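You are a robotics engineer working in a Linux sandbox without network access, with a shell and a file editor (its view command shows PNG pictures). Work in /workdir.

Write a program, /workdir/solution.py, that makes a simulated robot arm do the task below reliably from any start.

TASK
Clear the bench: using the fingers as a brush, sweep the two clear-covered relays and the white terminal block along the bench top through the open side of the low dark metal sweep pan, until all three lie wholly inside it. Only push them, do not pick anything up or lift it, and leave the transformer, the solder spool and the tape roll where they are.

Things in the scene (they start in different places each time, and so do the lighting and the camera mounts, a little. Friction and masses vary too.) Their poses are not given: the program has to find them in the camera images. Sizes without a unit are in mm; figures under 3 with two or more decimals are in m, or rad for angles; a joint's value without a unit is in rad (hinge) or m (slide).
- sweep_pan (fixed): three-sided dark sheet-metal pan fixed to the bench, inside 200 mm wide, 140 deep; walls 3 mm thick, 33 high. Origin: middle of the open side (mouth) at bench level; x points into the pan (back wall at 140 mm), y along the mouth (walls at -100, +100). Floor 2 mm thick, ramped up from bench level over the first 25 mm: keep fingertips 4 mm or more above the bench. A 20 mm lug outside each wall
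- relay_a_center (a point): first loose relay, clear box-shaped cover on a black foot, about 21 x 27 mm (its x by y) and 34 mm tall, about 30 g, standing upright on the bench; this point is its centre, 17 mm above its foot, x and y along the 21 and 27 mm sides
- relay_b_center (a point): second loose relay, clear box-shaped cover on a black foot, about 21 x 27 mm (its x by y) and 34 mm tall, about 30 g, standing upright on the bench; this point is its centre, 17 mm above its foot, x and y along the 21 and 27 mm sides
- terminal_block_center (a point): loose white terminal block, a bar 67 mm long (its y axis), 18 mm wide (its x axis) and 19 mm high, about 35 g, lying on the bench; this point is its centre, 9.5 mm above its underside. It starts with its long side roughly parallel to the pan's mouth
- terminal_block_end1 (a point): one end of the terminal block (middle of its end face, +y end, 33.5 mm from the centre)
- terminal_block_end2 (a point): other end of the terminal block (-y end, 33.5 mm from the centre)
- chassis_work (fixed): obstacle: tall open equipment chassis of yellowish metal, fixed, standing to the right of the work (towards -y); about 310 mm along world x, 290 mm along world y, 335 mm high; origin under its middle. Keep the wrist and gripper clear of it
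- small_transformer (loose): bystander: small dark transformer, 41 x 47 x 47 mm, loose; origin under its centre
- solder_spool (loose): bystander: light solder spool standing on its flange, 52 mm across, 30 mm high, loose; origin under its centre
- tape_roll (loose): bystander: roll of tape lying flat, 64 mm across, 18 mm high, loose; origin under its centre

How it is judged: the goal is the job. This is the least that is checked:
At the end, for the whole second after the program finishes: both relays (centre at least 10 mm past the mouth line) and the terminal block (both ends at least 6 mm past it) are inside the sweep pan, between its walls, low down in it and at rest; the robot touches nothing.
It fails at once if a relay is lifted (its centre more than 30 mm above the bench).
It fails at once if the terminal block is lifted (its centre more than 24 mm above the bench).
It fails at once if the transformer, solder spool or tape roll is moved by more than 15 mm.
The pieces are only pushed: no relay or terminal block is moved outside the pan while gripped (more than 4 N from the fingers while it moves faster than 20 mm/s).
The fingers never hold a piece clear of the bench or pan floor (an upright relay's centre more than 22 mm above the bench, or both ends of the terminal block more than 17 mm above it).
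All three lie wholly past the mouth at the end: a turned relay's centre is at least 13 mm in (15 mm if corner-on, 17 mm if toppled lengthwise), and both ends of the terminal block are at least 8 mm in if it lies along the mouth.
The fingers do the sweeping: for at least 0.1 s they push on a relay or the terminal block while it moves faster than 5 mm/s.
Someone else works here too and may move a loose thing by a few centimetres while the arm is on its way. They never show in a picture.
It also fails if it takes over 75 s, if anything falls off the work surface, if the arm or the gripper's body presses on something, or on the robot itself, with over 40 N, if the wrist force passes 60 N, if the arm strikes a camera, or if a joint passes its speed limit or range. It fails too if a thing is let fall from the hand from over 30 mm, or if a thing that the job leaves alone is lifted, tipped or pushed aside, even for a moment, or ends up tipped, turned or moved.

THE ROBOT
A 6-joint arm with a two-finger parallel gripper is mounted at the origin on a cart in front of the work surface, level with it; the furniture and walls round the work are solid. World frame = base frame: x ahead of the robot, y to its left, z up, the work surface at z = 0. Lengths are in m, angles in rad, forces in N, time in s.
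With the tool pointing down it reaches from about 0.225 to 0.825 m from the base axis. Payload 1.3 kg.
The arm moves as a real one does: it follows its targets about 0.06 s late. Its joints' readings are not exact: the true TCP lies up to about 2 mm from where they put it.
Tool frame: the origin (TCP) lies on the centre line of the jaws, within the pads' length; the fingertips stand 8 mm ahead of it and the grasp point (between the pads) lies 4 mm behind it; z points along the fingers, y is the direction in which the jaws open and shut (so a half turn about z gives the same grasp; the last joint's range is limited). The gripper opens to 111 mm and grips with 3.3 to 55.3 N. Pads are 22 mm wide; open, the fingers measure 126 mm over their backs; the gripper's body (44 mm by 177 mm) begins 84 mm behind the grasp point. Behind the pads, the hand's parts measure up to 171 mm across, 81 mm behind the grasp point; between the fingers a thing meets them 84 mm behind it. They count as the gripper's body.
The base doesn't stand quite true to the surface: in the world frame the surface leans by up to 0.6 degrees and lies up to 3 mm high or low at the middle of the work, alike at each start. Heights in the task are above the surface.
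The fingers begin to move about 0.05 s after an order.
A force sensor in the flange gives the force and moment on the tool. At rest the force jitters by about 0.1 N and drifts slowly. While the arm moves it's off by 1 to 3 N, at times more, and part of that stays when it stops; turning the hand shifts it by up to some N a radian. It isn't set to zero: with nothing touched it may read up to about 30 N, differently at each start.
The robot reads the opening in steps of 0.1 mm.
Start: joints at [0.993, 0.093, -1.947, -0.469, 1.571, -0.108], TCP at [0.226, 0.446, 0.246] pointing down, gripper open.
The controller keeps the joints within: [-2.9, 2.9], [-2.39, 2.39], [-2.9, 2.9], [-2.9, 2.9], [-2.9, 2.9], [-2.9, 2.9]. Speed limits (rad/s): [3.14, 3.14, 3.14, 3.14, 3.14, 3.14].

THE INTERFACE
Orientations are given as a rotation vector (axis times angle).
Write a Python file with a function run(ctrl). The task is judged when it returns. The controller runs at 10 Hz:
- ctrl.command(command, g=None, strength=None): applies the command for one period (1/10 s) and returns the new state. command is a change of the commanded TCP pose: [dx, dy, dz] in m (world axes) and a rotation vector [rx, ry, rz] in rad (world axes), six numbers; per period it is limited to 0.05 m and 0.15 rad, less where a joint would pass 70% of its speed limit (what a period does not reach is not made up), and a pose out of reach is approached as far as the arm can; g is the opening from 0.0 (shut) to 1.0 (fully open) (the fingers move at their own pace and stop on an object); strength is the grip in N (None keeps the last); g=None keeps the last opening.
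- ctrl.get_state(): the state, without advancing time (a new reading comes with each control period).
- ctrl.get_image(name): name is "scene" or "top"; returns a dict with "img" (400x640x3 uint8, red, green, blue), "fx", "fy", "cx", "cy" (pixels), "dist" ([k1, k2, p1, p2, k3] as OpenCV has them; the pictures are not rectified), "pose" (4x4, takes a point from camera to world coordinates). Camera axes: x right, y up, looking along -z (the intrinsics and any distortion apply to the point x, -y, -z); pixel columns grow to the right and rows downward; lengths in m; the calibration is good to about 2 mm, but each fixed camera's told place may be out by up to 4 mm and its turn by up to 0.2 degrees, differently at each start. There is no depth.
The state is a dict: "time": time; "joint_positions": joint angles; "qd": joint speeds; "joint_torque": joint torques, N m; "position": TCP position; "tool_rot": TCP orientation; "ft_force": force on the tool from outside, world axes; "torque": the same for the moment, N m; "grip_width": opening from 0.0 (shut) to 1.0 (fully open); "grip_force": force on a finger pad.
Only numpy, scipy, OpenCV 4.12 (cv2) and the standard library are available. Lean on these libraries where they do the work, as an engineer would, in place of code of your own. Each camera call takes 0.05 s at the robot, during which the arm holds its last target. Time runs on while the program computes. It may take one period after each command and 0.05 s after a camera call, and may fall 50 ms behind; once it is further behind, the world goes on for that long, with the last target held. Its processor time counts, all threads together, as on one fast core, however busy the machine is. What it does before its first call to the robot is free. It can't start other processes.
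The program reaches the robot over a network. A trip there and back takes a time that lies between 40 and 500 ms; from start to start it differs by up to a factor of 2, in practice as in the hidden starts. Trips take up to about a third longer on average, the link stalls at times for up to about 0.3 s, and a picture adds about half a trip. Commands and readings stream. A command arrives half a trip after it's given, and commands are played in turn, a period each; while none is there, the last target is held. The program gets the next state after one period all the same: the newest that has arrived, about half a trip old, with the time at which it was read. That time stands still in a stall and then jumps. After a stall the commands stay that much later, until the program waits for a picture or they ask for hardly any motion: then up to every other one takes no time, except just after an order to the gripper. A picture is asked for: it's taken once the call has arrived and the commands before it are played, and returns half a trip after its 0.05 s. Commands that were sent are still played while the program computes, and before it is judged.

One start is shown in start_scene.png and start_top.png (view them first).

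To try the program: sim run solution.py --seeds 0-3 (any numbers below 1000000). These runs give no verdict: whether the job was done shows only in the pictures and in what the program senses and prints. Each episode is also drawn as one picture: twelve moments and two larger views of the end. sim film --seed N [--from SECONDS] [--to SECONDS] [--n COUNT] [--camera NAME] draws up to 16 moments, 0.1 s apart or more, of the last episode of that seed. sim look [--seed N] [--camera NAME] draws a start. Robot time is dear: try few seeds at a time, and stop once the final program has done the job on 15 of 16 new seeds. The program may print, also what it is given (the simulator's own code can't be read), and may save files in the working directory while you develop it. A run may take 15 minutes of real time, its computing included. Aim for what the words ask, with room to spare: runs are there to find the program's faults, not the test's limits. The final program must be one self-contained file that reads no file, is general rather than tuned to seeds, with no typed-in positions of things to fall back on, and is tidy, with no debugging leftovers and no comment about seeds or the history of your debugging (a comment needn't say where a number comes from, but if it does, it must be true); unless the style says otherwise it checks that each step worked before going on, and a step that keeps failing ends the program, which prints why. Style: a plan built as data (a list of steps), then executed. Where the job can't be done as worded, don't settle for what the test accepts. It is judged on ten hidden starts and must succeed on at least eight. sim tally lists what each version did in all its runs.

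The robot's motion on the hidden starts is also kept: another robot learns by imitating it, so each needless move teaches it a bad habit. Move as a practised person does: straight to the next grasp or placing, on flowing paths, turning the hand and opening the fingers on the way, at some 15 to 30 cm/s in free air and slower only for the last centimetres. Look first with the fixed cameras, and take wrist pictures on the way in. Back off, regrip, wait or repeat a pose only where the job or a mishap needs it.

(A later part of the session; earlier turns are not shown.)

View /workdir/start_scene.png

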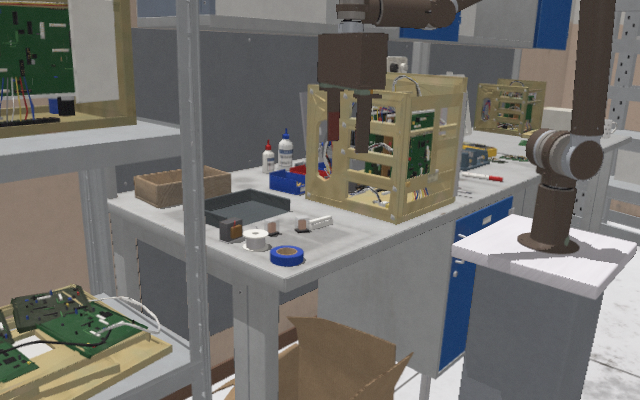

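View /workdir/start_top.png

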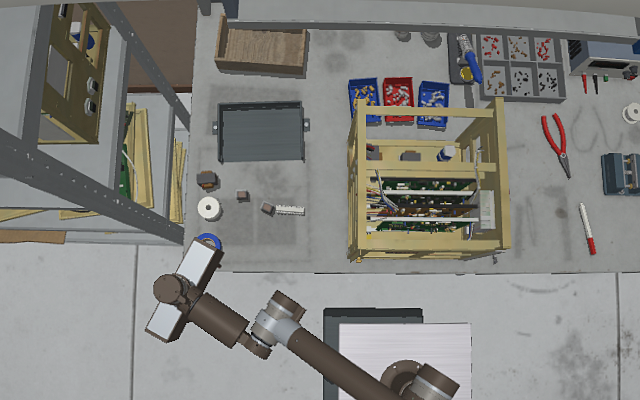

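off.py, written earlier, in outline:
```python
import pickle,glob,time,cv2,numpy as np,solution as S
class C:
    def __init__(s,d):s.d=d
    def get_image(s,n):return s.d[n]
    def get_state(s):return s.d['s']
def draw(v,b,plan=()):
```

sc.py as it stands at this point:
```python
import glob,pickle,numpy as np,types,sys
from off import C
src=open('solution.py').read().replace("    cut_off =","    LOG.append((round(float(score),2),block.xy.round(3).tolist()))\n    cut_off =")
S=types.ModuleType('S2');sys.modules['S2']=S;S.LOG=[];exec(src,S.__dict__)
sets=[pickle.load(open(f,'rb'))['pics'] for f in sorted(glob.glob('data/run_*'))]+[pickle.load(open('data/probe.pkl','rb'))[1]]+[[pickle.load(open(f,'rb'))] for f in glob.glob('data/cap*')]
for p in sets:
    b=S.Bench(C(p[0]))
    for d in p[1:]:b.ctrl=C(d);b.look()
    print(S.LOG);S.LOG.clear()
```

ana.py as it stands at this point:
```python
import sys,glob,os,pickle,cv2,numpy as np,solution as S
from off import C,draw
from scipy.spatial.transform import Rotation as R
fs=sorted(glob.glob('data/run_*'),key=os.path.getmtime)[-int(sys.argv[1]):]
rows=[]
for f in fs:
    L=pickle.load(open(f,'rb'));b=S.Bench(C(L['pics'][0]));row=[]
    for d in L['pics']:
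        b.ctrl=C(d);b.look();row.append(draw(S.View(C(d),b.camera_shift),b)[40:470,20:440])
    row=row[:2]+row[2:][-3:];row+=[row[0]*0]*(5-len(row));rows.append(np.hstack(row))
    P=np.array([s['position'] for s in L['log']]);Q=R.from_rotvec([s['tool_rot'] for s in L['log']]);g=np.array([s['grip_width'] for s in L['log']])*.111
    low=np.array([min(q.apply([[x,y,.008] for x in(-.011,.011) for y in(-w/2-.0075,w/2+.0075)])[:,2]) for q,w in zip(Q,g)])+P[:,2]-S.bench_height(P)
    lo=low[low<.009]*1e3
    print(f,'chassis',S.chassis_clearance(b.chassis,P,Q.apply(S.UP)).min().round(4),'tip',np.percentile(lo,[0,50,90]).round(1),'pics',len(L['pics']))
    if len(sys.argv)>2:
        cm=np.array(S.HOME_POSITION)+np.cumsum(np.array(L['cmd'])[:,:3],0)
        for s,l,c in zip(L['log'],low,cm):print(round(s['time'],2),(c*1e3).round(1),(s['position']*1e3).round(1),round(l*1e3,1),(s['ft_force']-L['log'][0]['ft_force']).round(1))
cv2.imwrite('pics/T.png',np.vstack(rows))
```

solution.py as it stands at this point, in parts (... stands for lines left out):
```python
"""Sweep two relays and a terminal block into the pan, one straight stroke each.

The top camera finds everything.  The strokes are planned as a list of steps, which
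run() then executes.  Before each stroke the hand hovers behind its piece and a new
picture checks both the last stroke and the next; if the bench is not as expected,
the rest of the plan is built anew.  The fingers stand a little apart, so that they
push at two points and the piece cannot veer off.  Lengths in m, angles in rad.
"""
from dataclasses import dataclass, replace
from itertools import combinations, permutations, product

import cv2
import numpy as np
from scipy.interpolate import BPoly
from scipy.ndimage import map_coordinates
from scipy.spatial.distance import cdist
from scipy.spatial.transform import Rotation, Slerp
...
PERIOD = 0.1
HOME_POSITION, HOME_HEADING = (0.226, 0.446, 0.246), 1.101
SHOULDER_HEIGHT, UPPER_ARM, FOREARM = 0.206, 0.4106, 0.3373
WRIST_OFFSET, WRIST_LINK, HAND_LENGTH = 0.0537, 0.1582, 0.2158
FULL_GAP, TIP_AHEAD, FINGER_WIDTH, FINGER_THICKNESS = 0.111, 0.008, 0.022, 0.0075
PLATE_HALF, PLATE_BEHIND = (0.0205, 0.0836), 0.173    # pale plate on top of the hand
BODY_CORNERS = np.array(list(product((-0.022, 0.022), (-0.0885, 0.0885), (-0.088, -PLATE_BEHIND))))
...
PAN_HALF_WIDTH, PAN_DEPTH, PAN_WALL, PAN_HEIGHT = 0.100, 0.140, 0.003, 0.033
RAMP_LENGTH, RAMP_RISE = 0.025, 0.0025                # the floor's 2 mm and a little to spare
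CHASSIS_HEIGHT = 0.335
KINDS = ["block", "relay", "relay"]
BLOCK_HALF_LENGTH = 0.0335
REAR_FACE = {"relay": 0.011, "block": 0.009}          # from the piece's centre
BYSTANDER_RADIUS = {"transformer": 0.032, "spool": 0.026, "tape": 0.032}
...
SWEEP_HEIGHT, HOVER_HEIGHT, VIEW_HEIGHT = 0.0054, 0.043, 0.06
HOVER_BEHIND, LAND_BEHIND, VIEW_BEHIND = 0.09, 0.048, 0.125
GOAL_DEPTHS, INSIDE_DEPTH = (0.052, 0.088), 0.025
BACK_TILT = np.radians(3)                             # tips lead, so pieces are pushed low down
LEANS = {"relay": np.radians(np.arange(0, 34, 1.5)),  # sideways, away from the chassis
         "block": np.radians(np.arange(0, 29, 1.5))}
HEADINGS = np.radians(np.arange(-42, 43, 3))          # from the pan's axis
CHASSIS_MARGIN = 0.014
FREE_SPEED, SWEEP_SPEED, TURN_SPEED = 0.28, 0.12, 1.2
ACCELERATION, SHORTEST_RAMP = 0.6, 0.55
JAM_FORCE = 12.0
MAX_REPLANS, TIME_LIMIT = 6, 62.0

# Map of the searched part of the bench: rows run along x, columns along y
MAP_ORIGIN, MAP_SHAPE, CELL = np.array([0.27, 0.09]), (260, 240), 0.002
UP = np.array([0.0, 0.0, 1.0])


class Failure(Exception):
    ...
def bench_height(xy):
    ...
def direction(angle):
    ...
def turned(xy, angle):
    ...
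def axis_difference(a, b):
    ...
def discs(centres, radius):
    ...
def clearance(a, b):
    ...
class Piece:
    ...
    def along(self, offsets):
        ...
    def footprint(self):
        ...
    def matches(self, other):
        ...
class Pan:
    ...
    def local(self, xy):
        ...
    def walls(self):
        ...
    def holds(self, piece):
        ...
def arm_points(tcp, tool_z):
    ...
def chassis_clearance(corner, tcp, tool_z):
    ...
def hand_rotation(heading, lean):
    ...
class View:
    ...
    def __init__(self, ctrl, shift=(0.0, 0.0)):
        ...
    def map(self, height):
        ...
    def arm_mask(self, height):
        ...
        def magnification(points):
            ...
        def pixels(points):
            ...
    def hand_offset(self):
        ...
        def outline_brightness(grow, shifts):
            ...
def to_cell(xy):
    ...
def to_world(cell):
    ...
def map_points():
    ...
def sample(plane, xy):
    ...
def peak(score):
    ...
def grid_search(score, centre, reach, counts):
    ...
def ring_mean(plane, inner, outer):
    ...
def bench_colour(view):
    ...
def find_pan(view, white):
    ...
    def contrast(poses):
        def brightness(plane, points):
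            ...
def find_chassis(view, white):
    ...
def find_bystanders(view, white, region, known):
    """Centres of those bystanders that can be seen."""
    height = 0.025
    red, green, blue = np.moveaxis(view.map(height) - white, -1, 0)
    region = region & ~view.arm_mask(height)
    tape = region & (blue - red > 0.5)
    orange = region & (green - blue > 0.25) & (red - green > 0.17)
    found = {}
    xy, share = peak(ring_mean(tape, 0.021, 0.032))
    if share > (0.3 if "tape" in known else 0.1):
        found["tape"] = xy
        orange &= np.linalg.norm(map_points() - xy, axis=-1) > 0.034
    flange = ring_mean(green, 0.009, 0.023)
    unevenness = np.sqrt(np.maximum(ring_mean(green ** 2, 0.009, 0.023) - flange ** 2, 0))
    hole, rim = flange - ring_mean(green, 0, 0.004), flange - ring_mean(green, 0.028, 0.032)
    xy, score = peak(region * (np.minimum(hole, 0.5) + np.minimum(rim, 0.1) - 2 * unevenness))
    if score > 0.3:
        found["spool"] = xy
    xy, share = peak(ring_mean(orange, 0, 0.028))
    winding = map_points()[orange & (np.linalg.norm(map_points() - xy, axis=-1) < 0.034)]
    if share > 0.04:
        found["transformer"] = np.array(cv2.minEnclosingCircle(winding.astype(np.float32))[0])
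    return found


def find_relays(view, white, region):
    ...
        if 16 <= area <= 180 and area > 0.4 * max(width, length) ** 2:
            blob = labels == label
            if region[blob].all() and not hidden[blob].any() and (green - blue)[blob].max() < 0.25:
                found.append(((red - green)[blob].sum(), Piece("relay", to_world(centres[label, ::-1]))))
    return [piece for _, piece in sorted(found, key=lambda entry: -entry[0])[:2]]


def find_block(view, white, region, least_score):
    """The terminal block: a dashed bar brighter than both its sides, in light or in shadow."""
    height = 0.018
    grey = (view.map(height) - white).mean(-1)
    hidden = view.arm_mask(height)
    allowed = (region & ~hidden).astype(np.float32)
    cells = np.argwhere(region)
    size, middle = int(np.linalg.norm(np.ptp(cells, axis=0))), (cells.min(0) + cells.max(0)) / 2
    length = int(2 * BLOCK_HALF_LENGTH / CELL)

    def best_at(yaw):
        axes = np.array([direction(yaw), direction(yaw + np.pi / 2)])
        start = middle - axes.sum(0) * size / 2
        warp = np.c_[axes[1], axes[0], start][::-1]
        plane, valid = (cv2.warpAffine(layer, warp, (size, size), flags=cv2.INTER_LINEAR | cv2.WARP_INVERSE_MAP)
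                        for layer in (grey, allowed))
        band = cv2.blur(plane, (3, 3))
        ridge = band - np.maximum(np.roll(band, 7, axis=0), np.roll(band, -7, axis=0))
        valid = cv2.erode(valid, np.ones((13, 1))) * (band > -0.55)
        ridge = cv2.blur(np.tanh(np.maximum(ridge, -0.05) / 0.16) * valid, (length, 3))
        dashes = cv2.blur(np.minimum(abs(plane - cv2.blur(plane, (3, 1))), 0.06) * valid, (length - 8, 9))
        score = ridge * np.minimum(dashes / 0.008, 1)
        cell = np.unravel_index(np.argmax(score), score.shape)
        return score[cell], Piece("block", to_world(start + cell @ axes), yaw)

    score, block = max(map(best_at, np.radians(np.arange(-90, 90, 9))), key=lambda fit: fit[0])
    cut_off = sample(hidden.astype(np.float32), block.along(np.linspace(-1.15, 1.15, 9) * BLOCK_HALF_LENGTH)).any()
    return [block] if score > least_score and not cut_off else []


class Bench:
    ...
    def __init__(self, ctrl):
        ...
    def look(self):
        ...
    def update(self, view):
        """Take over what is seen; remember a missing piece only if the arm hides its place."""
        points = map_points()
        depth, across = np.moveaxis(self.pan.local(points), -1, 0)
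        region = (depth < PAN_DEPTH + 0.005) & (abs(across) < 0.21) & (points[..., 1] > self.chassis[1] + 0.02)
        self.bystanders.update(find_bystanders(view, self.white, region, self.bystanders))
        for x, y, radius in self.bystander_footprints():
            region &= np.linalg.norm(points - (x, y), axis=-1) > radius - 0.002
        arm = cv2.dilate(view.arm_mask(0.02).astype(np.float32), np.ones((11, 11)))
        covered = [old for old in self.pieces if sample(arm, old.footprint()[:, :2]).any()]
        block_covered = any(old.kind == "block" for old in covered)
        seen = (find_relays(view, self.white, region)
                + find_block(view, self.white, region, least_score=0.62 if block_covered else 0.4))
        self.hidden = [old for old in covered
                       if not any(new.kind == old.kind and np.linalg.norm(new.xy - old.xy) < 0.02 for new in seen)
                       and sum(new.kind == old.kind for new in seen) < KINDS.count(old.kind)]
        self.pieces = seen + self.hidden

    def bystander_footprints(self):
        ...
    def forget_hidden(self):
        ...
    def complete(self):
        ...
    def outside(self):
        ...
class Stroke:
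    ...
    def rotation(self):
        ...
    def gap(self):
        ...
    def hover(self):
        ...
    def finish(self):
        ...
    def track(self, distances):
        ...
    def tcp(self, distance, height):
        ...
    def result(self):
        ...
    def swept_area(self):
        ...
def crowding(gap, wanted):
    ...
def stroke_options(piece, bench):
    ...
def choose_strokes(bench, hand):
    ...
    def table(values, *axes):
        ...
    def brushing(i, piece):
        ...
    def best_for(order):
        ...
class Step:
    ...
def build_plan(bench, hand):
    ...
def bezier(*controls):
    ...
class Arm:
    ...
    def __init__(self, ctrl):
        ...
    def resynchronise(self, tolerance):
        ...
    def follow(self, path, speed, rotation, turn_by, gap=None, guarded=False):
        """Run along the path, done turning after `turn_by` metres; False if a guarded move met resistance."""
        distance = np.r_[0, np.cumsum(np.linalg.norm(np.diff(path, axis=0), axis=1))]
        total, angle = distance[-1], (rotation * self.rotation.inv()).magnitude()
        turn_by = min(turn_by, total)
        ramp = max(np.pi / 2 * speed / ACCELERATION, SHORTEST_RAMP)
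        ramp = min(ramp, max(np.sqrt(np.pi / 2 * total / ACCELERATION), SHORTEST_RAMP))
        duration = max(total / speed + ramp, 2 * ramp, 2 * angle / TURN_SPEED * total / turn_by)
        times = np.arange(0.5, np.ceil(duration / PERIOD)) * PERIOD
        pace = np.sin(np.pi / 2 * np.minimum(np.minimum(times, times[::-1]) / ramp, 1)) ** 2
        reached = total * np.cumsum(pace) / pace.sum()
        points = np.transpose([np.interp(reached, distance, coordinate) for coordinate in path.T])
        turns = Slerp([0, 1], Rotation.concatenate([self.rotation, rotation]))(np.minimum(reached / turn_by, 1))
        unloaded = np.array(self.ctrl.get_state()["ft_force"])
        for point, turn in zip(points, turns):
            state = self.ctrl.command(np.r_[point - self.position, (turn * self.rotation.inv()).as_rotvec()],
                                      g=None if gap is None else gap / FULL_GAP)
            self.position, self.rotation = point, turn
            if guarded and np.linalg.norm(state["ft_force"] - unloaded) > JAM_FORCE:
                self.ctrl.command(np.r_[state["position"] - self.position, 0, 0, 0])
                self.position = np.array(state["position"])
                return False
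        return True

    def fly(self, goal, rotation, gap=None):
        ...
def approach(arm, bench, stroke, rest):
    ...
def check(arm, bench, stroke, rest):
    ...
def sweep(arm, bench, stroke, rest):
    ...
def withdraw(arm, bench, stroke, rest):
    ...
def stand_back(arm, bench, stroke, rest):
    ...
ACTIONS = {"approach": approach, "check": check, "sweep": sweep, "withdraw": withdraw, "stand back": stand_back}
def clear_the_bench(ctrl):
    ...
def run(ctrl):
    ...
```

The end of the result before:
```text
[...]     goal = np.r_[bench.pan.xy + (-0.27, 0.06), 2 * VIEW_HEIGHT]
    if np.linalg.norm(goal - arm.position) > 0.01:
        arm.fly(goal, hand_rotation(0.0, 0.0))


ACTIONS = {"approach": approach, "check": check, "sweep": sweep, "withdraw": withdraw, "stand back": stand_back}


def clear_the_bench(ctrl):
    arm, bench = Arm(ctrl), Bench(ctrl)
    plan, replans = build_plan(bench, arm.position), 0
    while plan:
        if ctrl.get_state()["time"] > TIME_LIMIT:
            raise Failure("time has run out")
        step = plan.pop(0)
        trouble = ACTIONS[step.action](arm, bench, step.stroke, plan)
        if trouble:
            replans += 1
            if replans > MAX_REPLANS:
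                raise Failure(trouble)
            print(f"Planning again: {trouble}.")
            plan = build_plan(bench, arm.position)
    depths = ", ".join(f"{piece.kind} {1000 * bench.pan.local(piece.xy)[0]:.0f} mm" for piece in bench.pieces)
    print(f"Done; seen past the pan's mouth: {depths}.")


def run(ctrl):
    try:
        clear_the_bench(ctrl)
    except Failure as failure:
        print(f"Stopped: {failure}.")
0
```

```bash
cd /workdir; python3 - <<'E'
s=open('solution.py').read()
def rep(a,b):
    global s
    assert a in s,a
    s=s.replace(a,b)
rep('''def find_block(view, white, region, least_score):
    """The terminal block: a dashed bar brighter than both its sides, in light or in shadow."""''','''def find_block(view, white, region, covered):
    """The terminal block: a dashed bar brighter than both its sides, in light or in shadow.

    If the arm covers the block's last place, a find elsewhere has to be a clear one.
    """''')
rep("    return [block] if score > least_score and","    doubtful = any(old.kind == \"block\" and np.linalg.norm(old.xy - block.xy) > 0.02 for old in covered)\n    return [block] if score > (0.65 if doubtful else 0.4) and")
rep('''        block_covered = any(old.kind == "block" for old in covered)
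        seen = (find_relays(view, self.white, region)
                + find_block(view, self.white, region, least_score=0.62 if block_covered else 0.4))
''','''        seen = find_relays(view, self.white, region) + find_block(view, self.white, region, covered)
''')
rep("ACCELERATION, SHORTEST_RAMP = 0.6, 0.55","ACCELERATION, SHORTEST_EASE = 0.6, 0.55               # speeding up or slowing down takes at least this long")
a=s.index("        ramp = max(");b=s.index("        reached =")
s=s[:a]+'''        ease = max(min(np.pi / 2 * speed / ACCELERATION, np.sqrt(np.pi / 2 * total / ACCELERATION)), SHORTEST_EASE)
        duration = max(total / speed + ease, 2 * ease, 2 * angle / TURN_SPEED * total / turn_by)
        times = np.arange(0.5, np.ceil(duration / PERIOD)) * PERIOD
        pace = np.sin(np.pi / 2 * np.minimum(np.minimum(times, times[::-1]) / ease, 1)) ** 2
'''+s[b:]
rep("which\nrun() then executes.","which\nis then executed.")
rep('''    """Centres of those bystanders that can be seen."""''','''    """Centres of those that can be seen: the tape's blue ring, the spool's flange, the transformer's winding."""''')
open('solution.py','w').write(s)
E
python3 - <<'E'
import glob,pickle,numpy as np,solution as S
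from off import C
for f in sorted(glob.glob('data/run_*')):
    p=pickle.load(open(f,'rb'))['pics'];b=S.Bench(C(p[0]));b0=dict(b.bystanders);o=[]
    for d in p[1:]:
        b.ctrl=C(d);b.look();o.append((len(b.pieces),len(b.hidden),round(1e3*max(np.linalg.norm(b.bystanders[k]-b0[k]) for k in b0))))
    print(f,len(b0),o)
E
sim run solution.py --seeds 100-107
```

```text
data/run_210923.pkl 3 [(3, 0, 2), (3, 0, 2), (3, 0, 2), (3, 0, 2)]
data/run_216521.pkl 3 [(3, 0, 2), (3, 0, 0), (3, 0, 0), (3, 0, 0)]
data/run_220064.pkl 3 [(3, 1, 0), (3, 0, 0), (3, 0, 0), (3, 0, 0)]
data/run_220669.pkl 3 [(3, 0, 1), (3, 0, 1), (3, 0, 1), (3, 0, 1)]
data/run_223705.pkl 3 [(3, 0, 2), (3, 0, 4), (3, 0, 4), (3, 1, 4), (3, 0, 4), (3, 1, 4), (3, 0, 4), (3, 0, 4)]
data/run_225187.pkl 3 [(3, 0, 0), (3, 0, 0), (3, 0, 0), (3, 0, 0)]
data/run_225470.pkl 3 [(3, 0, 3), (3, 0, 2), (3, 0, 2), (3, 0, 2)]
data/run_240971.pkl 3 [(3, 0, 0), (3, 1, 0), (3, 0, 0), (3, 0, 0)]
data/run_241093.pkl 3 [(3, 0, 0), (3, 0, 0), (3, 0, 0), (3, 0, 0)]
data/run_242845.pkl 3 [(3, 0, 2), (3, 0, 2), (3, 0, 2), (3, 0, 2)]
data/run_246516.pkl 3 [(3, 0, 0), (3, 0, 0), (3, 0, 0), (3, 0, 1)]
seed 100: ran (17.36 s, 0.5 s of it while the program computed)
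  peaks (forces smoothed over 0.04 s; joint_speed as a share of its limit): {'wrist_N': 1.35, 'joint_speed': 0.24}
  printed:
    Done; seen past the pan's mouth: relay 50 mm, relay 51 mm, block 55 mm.
seed 101: ran (17.89 s, 0.48 s of it while the program computed)
  peaks (forces smoothed over 0.04 s; joint_speed as a share of its limit): {'wrist_N': 1.37, 'joint_speed': 0.27}
  printed:
    Done; seen past the pan's mouth: relay 85 mm, relay 50 mm, block 52 mm.
seed 102: ran (17.02 s, 0.55 s of it while the program computed)
  peaks (forces smoothed over 0.04 s; joint_speed as a share of its limit): {'wrist_N': 1.56, 'joint_speed': 0.25}; upsets: ['relay_a was moved 26 mm at 1.4 s']
  printed:
    Planning again: the relay is not where it was.
    Done; seen past the pan's mouth: relay 89 mm, relay 53 mm, block 54 mm.
seed 103: ran (18.29 s, 0.49 s of it while the program computed)
  peaks (forces smoothed over 0.04 s; joint_speed as a share of its limit): {'wrist_N': 1.52, 'joint_speed': 0.24}; upsets: ['relay_a was moved 18 mm at 2.0 s']
  printed:
    Planning again: the relay is not where it was.
    Done; seen past the pan's mouth: relay 51 mm, relay 50 mm, block 91 mm.
seed 104: ran (17.75 s, 0.4 s of it while the program computed)
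  peaks (forces smoothed over 0.04 s; joint_speed as a share of its limit): {'wrist_N': 1.34, 'joint_speed': 0.26}
  printed:
    Done; seen past the pan's mouth: relay 86 mm, relay 51 mm, block 51 mm.
seed 105: ran (17.55 s, 0.53 s of it while the program computed)
  peaks (forces smoothed over 0.04 s; joint_speed as a share of its limit): {'wrist_N': 1.38, 'joint_speed': 0.28}; upsets: ['relay_a was moved 29 mm at 1.2 s']
  printed:
    Planning again: the relay is not where it was.
    Done; seen past the pan's mouth: relay 53 mm, relay 52 mm, block 53 mm.
seed 106: ran (13.11 s, 0.79 s of it while the program computed)
  peaks (forces smoothed over 0.04 s; joint_speed as a share of its limit): {'wrist_N': 4.7, 'joint_speed': 0.25}
  printed:
    Planning again: a piece cannot be seen.
    Planning again: 3 of the pieces are outside the pan.
    Planning again: a piece cannot be seen.
    Planning again: 3 of the pieces are outside the pan.
    Planning again: a piece cannot be seen.
    Planning again: 3 of the pieces are outside the pan.
    Stopped: a piece cannot be seen.
seed 107: ran (17.27 s, 0.51 s of it while the program computed)
  peaks (forces smoothed over 0.04 s; joint_speed as a share of its limit): {'wrist_N': 3.04, 'joint_speed': 0.25}
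  printed:
    Done; seen past the pan's mouth: relay 52 mm, relay 50 mm, block 51 mm.
seed 100 drawn, picture: /workdir/pics/film_29_100.png
seed 101 drawn, picture: /workdir/pics/film_29_101.png
seed 102 drawn, picture: /workdir/pics/film_29_102.png
seed 103 drawn, picture: /workdir/pics/film_29_103.png
seed 104 drawn, picture: /workdir/pics/film_29_104.png
seed 105 drawn, picture: /workdir/pics/film_29_105.png
seed 106 drawn, picture: /workdir/pics/film_29_106.png
seed 107 drawn, picture: /workdir/pics/film_29_107.png
8 run
```

```bash
cd /workdir; cat solution.py wrap.txt | sed 's/^MAX_REPLANS, TIME_LIMIT = 6/MAX_REPLANS, TIME_LIMIT = 1/' > dev.py; sim run dev.py --seeds 106-107; python3 ana.py 2 v | awk '/run_/{print} !/run_/{print}' > ana.txt; grep run_ ana.txt; python3 sc.py 2>&1 | head -14
```

View /workdir/pics/T.png

View /workdir/pics/film_29_106.png

```text
seed 106: ran (6.07 s, 0.29 s of it while the program computed)
  peaks (forces smoothed over 0.04 s; joint_speed as a share of its limit): {'wrist_N': 4.51, 'joint_speed': 0.25}
  printed:
    0.3 [('relay', [0.485, 0.384], [2.0, 0.0], [52.0, 60.0]), ('relay', [0.436, 0.323], [8.0, 9.0], [52.0, 19.0]), ('block', [0.484, 0.267], [8.0, 26.0], [52.0, -43.0])]
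    Planning again: a piece cannot be seen.
    2.5 []
    Stopped: 3 of the pieces are outside the pan.
    [('relay', [-86.0, 60.0]), ('relay', [-136.0, -0.0]), ('block', [-88.0, -58.0])]
    file 207131
seed 107: ran (17.72 s, 0.49 s of it while the program computed)
  peaks (forces smoothed over 0.04 s; joint_speed as a share of its limit): {'wrist_N': 3.19, 'joint_speed': 0.25}
  printed:
    0.4 [('relay', [0.439, 0.386], [6.0, 0.0], [52.0, 61.0]), ('block', [0.428, 0.329], [3.0, 6.0], [52.0, -4.0]), ('relay', [0.445, 0.265], [6.0, 24.0], [52.0, -60.0])]
    Done; seen past the pan's mouth: relay 52 mm, relay 50 mm, block 51 mm.
    [('relay', [52.0, 56.0]), ('relay', [50.0, -66.0]), ('block', [51.0, -2.0])]
    file 217503
seed 106 drawn, picture: /workdir/pics/film_31_106.png
seed 107 drawn, picture: /workdir/pics/film_31_107.png
2 run
[(0.95, [0.484, 0.267]), (0.55, [0.465, 0.346]), (0.9, [0.486, 0.266])]
[(0.93, [0.433, 0.325]), (0.93, [0.433, 0.325]), (0.93, [0.433, 0.325]), (1.0, [0.594, 0.334]), (1.0, [0.594, 0.334])]
[(0.68, [0.447, 0.404]), (0.69, [0.447, 0.404]), (1.0, [0.618, 0.384]), (1.0, [0.618, 0.384]), (1.0, [0.618, 0.384])]
[(0.96, [0.428, 0.329]), (0.96, [0.428, 0.329]), (0.96, [0.428, 0.329]), (1.0, [0.591, 0.339]), (1.0, [0.591, 0.339])]
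[(0.86, [0.459, 0.397]), (0.86, [0.459, 0.397]), (0.86, [0.459, 0.397]), (1.0, [0.591, 0.366]), (1.0, [0.591, 0.366])]
[(0.94, [0.439, 0.336]), (0.94, [0.439, 0.336]), (0.91, [0.447, 0.331]), (1.0, [0.615, 0.389]), (1.0, [0.615, 0.389])]
[(0.94, [0.468, 0.333]), (0.94, [0.468, 0.333]), (0.92, [0.468, 0.335]), (0.98, [0.545, 0.329]), (0.98, [0.547, 0.329]), (0.98, [0.545, 0.329]), (0.98, [0.547, 0.329]), (1.0, [0.615, 0.338]), (1.0, [0.615, 0.338])]
[(0.69, [0.491, 0.278]), (0.69, [0.491, 0.278]), (0.69, [0.491, 0.278]), (1.0, [0.611, 0.292]), (1.0, [0.611, 0.292])]
[(0.91, [0.46, 0.281]), (0.88, [0.46, 0.281]), (0.88, [0.46, 0.281]), (0.91, [0.46, 0.281]), (1.0, [0.601, 0.281])]
[(0.95, [0.421, 0.273]), (0.95, [0.421, 0.273]), (0.37, [0.583, 0.386]), (0.95, [0.421, 0.273]), (1.0, [0.594, 0.284])]
[(0.88, [0.459, 0.268]), (0.88, [0.459, 0.268]), (0.88, [0.459, 0.268]), (0.88, [0.459, 0.268]), (1.0, [0.606, 0.307])]
[(0.89, [0.478, 0.335]), (0.89, [0.478, 0.335]), (0.89, [0.478, 0.335]), (1.0, [0.621, 0.33]), (1.0, [0.621, 0.33])]
[(0.96, [0.444, 0.261]), (0.96, [0.444, 0.261]), (0.96, [0.444, 0.261]), (0.96, [0.444, 0.261]), (1.0, [0.602, 0.305])]
[(0.91, [0.46, 0.281]), (0.88, [0.46, 0.281]), (0.88, [0.46, 0.281]), (0.88, [0.46, 0.281]), (0.5, [0.426, 0.362]), (0.5, [0.426, 0.362]), (0.47, [0.536, 0.238])]
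Traceback (most recent call last):
  File "/workdir/ana.py", line 14, in <module>
    print(f,'chassis',S.chassis_clearance(b.chassis,P,Q.apply(S.UP)).min().round(4),'tip',np.percentile(lo,[0,50,90]).round(1),'pics',len(L['pics']))
                                                                                          ~~~~~~~~~~~~~^^^^^^^^^^^^^^
IndexError: index -1 is out of bounds for axis 0 with size 0
```

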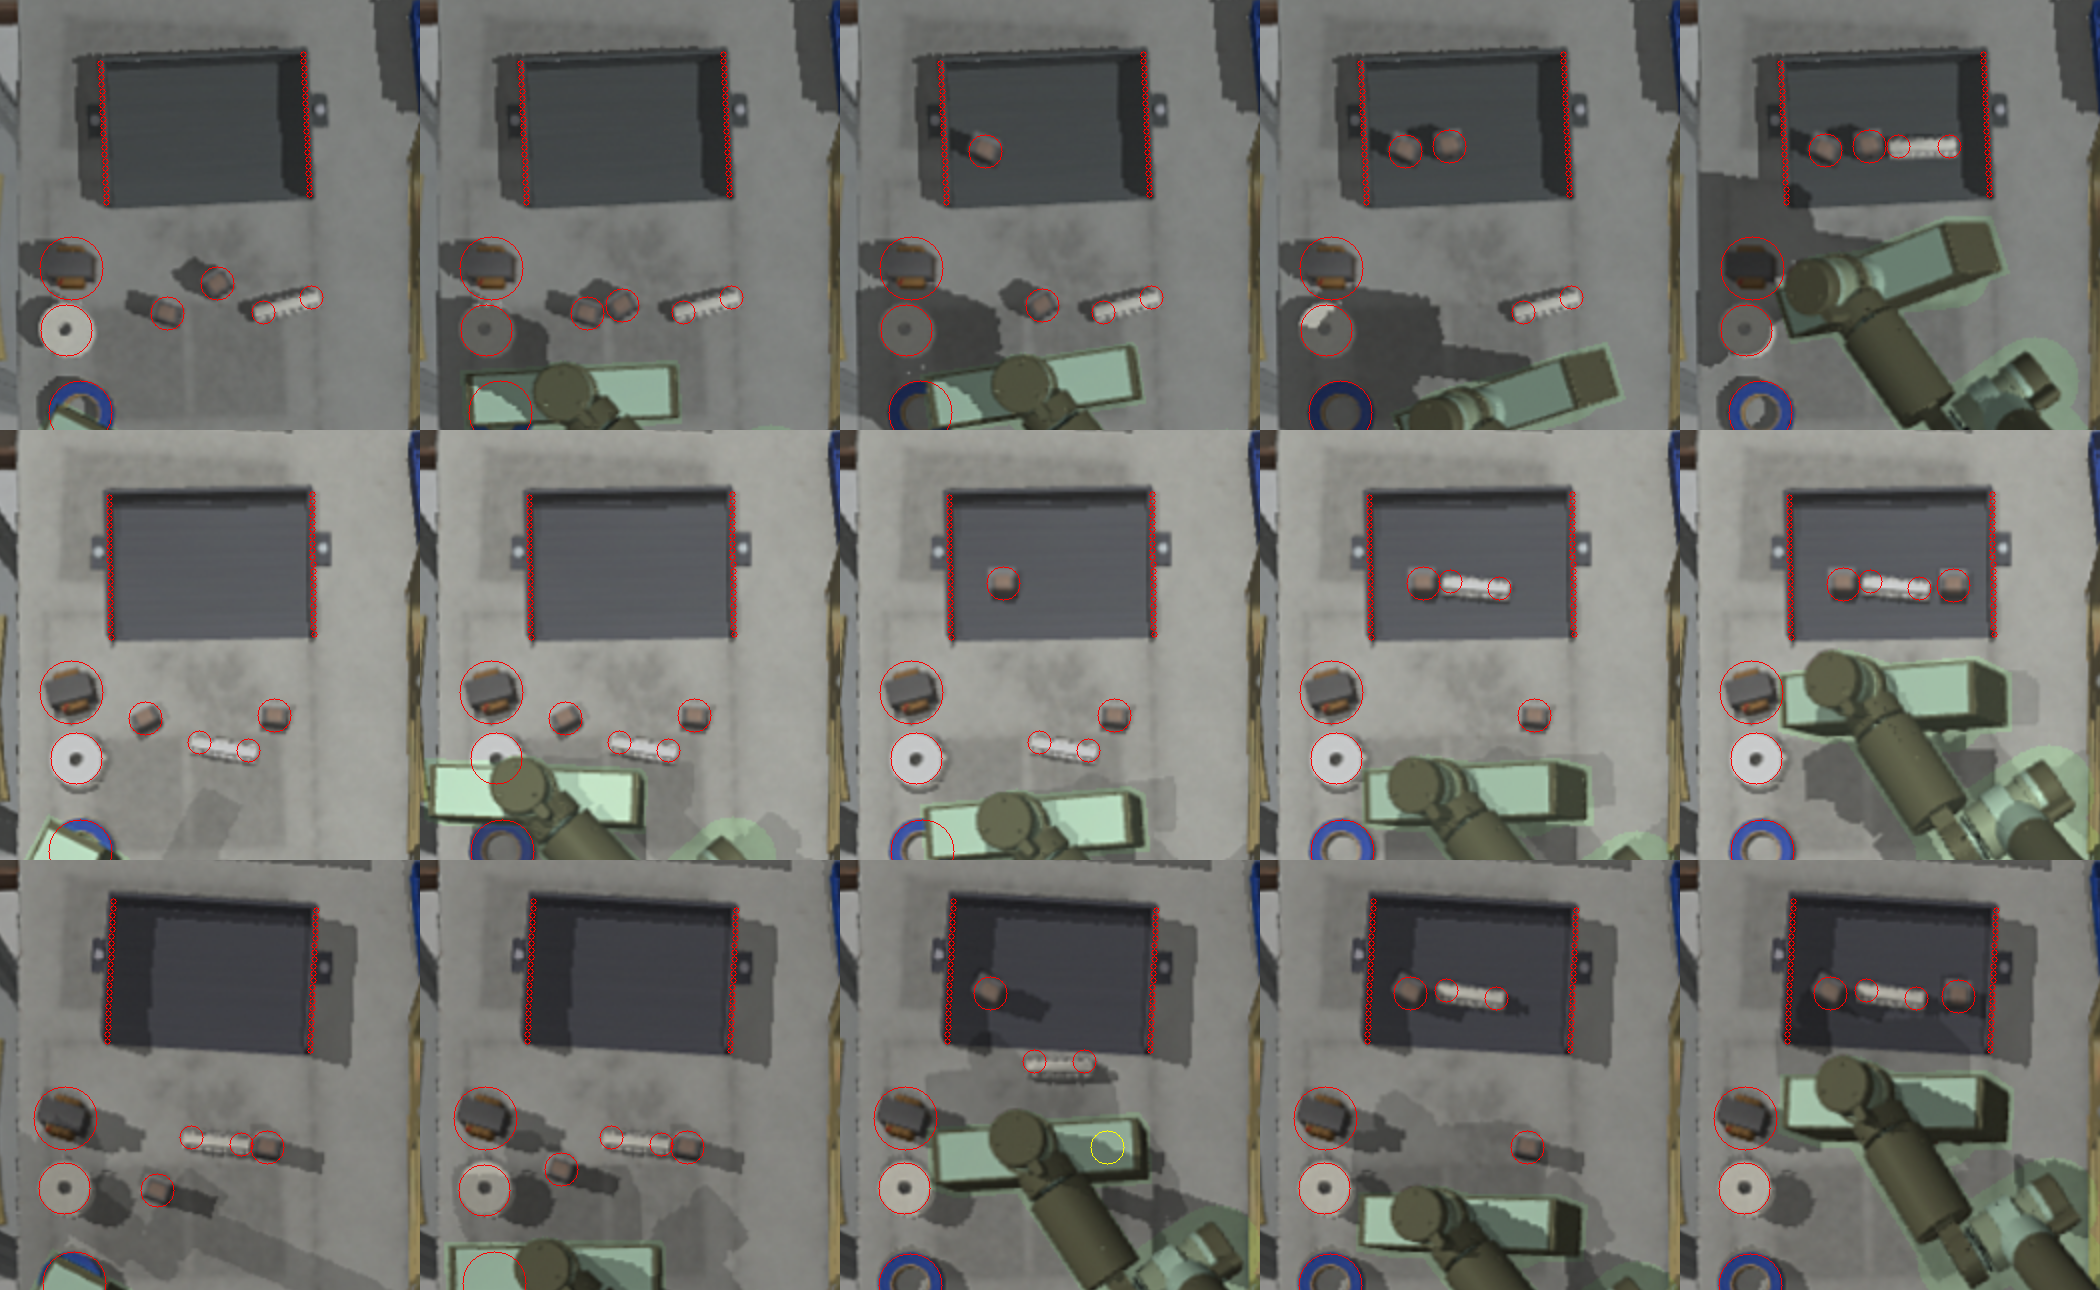

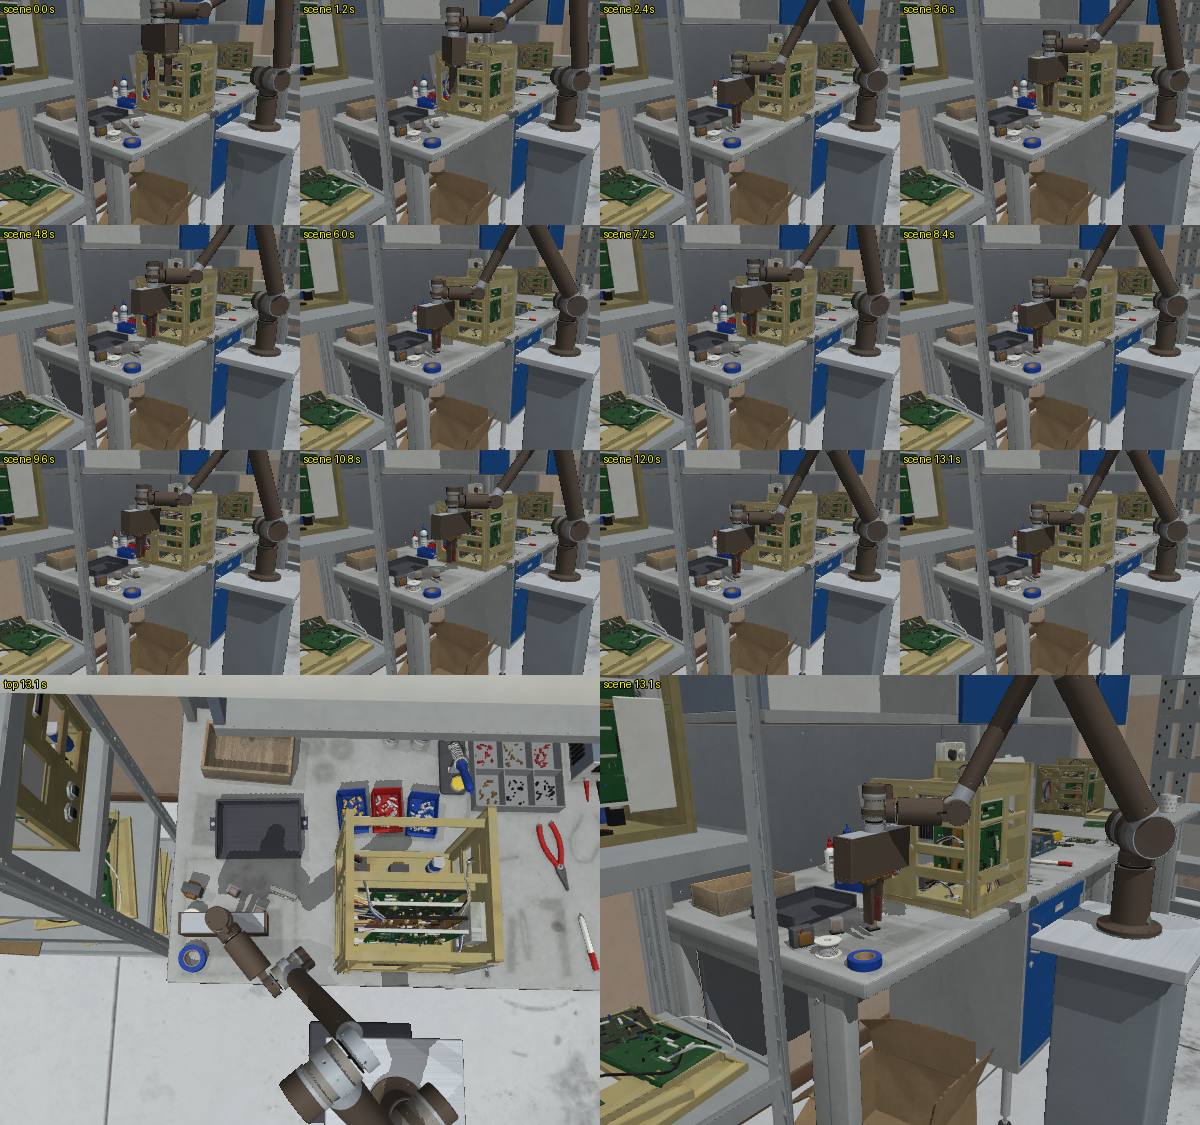

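```bash
cd /workdir; sed -i 's/lo=low\[low<.009\]\*1e3/lo=low[low<max(.009,low.min()+1e-4)]*1e3/' ana.py; python3 ana.py 2 v > ana.txt; grep run_ ana.txt; awk '/run_207131/{f=1} /run_217503/{f=0} f' ana.txt | tail -24; echo; awk '/run_217503/{f=1} /run_207131/{f=0} f' ana.txt | awk '$1>7.3 && $1<10.3'
python3 - <<'E'
import pickle,cv2,numpy as np,solution as S
from off import C,draw
p=pickle.load(open('data/run_207131.pkl','rb'))['pics'];b=S.Bench(C(p[0]));o=[]
for d in p:
    b.ctrl=C(d);b.look();o.append(cv2.resize(draw(S.View(C(d),b.camera_shift),b)[150:450,60:420],None,fx=1.8,fy=1.8))
cv2.imwrite('pics/T.png',np.hstack(o))
E
```

View /workdir/pics/T.png

```text
data/run_207131.pkl chassis 0.0426 tip [43.5 43.5 43.6] pics 3
data/run_217503.pkl chassis 0.0148 tip [5.6 6.3 8.1] pics 5
1.13 [288.8 420.7 164.1] [248.9 440.7 218.4] 212.6 [-0.2  2.6  2.7]
1.23 [303.1 414.9 145. ] [262.7 432.2 198.6] 192.9 [-0.   1.3 -1.6]
1.33 [317.5 409.  126.1] [281.2 424.2 180.4] 174.3 [2.4 0.8 0.9]
1.43 [332.2 403.1 107.3] [291.8 420.9 160.8] 154.8 [0.6 0.9 3.1]
1.53 [346.8 397.2  89.5] [305.8 415.7 141.9] 135.7 [ 2.7 -0.8  0.5]
1.63 [360.1 391.9  74.3] [320.2 410.1 122.9] 116.6 [ 3.1 -1.4 -0. ]
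1.73 [371.2 387.4  62.8] [335.  404.2 104.4] 97.9 [3.8 0.7 0.3]
1.83 [379.2 384.2  55.4] [349.4 398.2  87.1] 80.5 [ 3.5 -1.3  0.2]
1.93 [383.9 382.3  51.5] [362.  391.2  72. ] 65.3 [ 2.7 -1.1 -0.3]
2.03 [385.7 381.5  50. ] [372.8 382.5  60. ] 53.2 [ 5.2 -3.1 -0.4]
2.13 [385.9 381.5  49.9] [377.5 381.8  53.2] 46.5 [ 3.  -1.9  0.1]
2.62 [385.8 381.4  50.2] [385.9 381.5  50.4] 43.5 [ 4.  -2.4  0.1]
2.72 [385.  381.4  53. ] [386.  381.4  50.4] 43.6 [ 4.1 -2.4  0.3]
2.82 [382.7 381.4  60.1] [386.1 381.2  50.4] 43.5 [ 4.  -2.2  0.3]
2.92 [378.7 381.3  72.1] [384.5 379.6  52.2] 45.3 [ 3.9 -2.4 -0.5]
3.02 [372.4 381.4  88.3] [382.8 380.   63.4] 56.6 [ 3.9 -2.4 -0.5]
3.12 [363.8 381.7 106.6] [378.5 380.9  78.8] 72.0 [ 5.2 -2.7 -0.1]
3.22 [352.5 382.3 123.9] [371.9 381.9  97.2] 90.3 [ 4.3 -1.7 -0.4]
3.32 [336.8 383.6 136.2] [363.  383.3 116.5] 109.7 [ 4.9 -1.6  0.3]
3.42 [320.  385.3 135.3] [350.5 384.2 132.5] 125.7 [ 5.2 -2.4 -0.1]
3.44 [309.7 386.3 128. ] [346.4 384.4 135.4] 128.7 [ 4.8 -2.6 -1. ]
3.44 [304.6 386.7 122.6] [346.4 384.4 135.4] 128.7 [ 4.8 -2.6 -1. ]
3.72 [302.8 386.8 120.3] [321.  385.4 135.5] 129.1 [ 4.3 -2.2 -0.6]
3.82 [302.6 386.9 120. ] [320.  385.9 135.3] 128.8 [2.8 0.5 1.5]

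7.4 [352.7 325.9  30.6] [341.7 324.1  45.8] 36.6 [-4.4 -0.3  0.1]
7.5 [360.9 326.3  22.3] [347.2 324.5  37.7] 28.4 [-3.4 -0.4  1. ]
7.6 [370.9 326.8  16.4] [354.4 324.8  28.7] 19.4 [-3.4 -0.3  0.9]
7.7 [382.4 327.4  14.9] [362.9 325.1  20.6] 11.3 [-4.2  1.6  0.2]
7.8 [394.1 328.1  14.9] [374.  326.   16.1] 6.7 [-3.8 -1.3 -0.6]
7.9 [405.7 328.7  15. ] [387.  327.6  16. ] 6.6 [-3.2  0.6  0.3]
8.0 [417.4 329.3  15.1] [398.5 328.2  15.9] 6.3 [-3.   0.2  0.7]
8.1 [429.1 329.9  15.1] [409.5 328.4  15.9] 6.2 [-4.4 -0.5 -0.4]
8.2 [440.8 330.5  15.2] [420.8 329.3  15.8] 6.2 [-3.3 -1.4  0.6]
8.3 [452.5 331.1  15.3] [432.5 329.8  15.9] 6.1 [-3.7  0.1  1. ]
8.4 [464.1 331.7  15.4] [444.1 330.5  15.9] 6.1 [-4.1 -1.   1. ]
8.5 [475.8 332.3  15.4] [455.8 331.2  16. ] 6.1 [-3.9 -0.5  0.9]
8.6 [487.5 333.   15.5] [467.5 331.7  16.1] 6.1 [-4.1 -0.4  0.6]
8.7 [499.2 333.6  15.6] [479.1 332.4  16.1] 6.1 [-3.1 -0.2  2.6]
8.8 [510.9 334.2  15.6] [490.8 332.9  16.2] 6.1 [-2.8  0.4  1.2]
8.9 [522.5 334.8  16. ] [502.5 333.5  16.2] 6.1 [-3.5  0.   2.4]
9.0 [534.2 335.4  17.2] [514.1 334.1  16.3] 6.1 [-4.8 -0.1  2.4]
9.1 [545.8 336.   18.3] [525.5 334.6  16.6] 6.2 [-3.3 -0.2  1. ]
9.2 [556.5 336.6  18.4] [536.7 334.9  17. ] 6.6 [-4.4  0.1  0.8]
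9.3 [564.8 337.   18.5] [548.3 335.5  18.1] 7.6 [-4.4  0.3 -0.1]
9.4 [569.8 337.3  18.5] [558.9 336.1  18.7] 8.2 [-4.3  0.4  1.6]
9.5 [571.8 337.4  18.5] [566.7 336.   18.7] 8.2 [-2.8  0.5  0.8]
9.6 [572.1 337.4  18.5] [571.6 335.1  18.8] 8.1 [-3.  -0.5  0.3]
9.7 [572.  337.4  18.8] [574.  333.8  18.8] 8.1 [-3.5 -0.1  1.1]
9.8 [571.2 337.3  21.3] [574.7 332.7  18.8] 8.2 [-3.6 -0.7  0.6]
9.9 [568.5 336.9  27.6] [575.3 331.1  19.1] 9.0 [-4.3 -0.5  1.8]
10.0 [562.1 335.4  38. ] [573.6 331.   19.4] 9.5 [-2.  -0.9  2.4]
10.1 [549.7 331.7  50.3] [567.3 335.1  24.4] 14.6 [-2.6 -0.5 -1.8]
10.2 [531.2 325.5  61.5] [561.3 335.4  39.5] 29.4 [-1.4 -0.1 -0.1]
```

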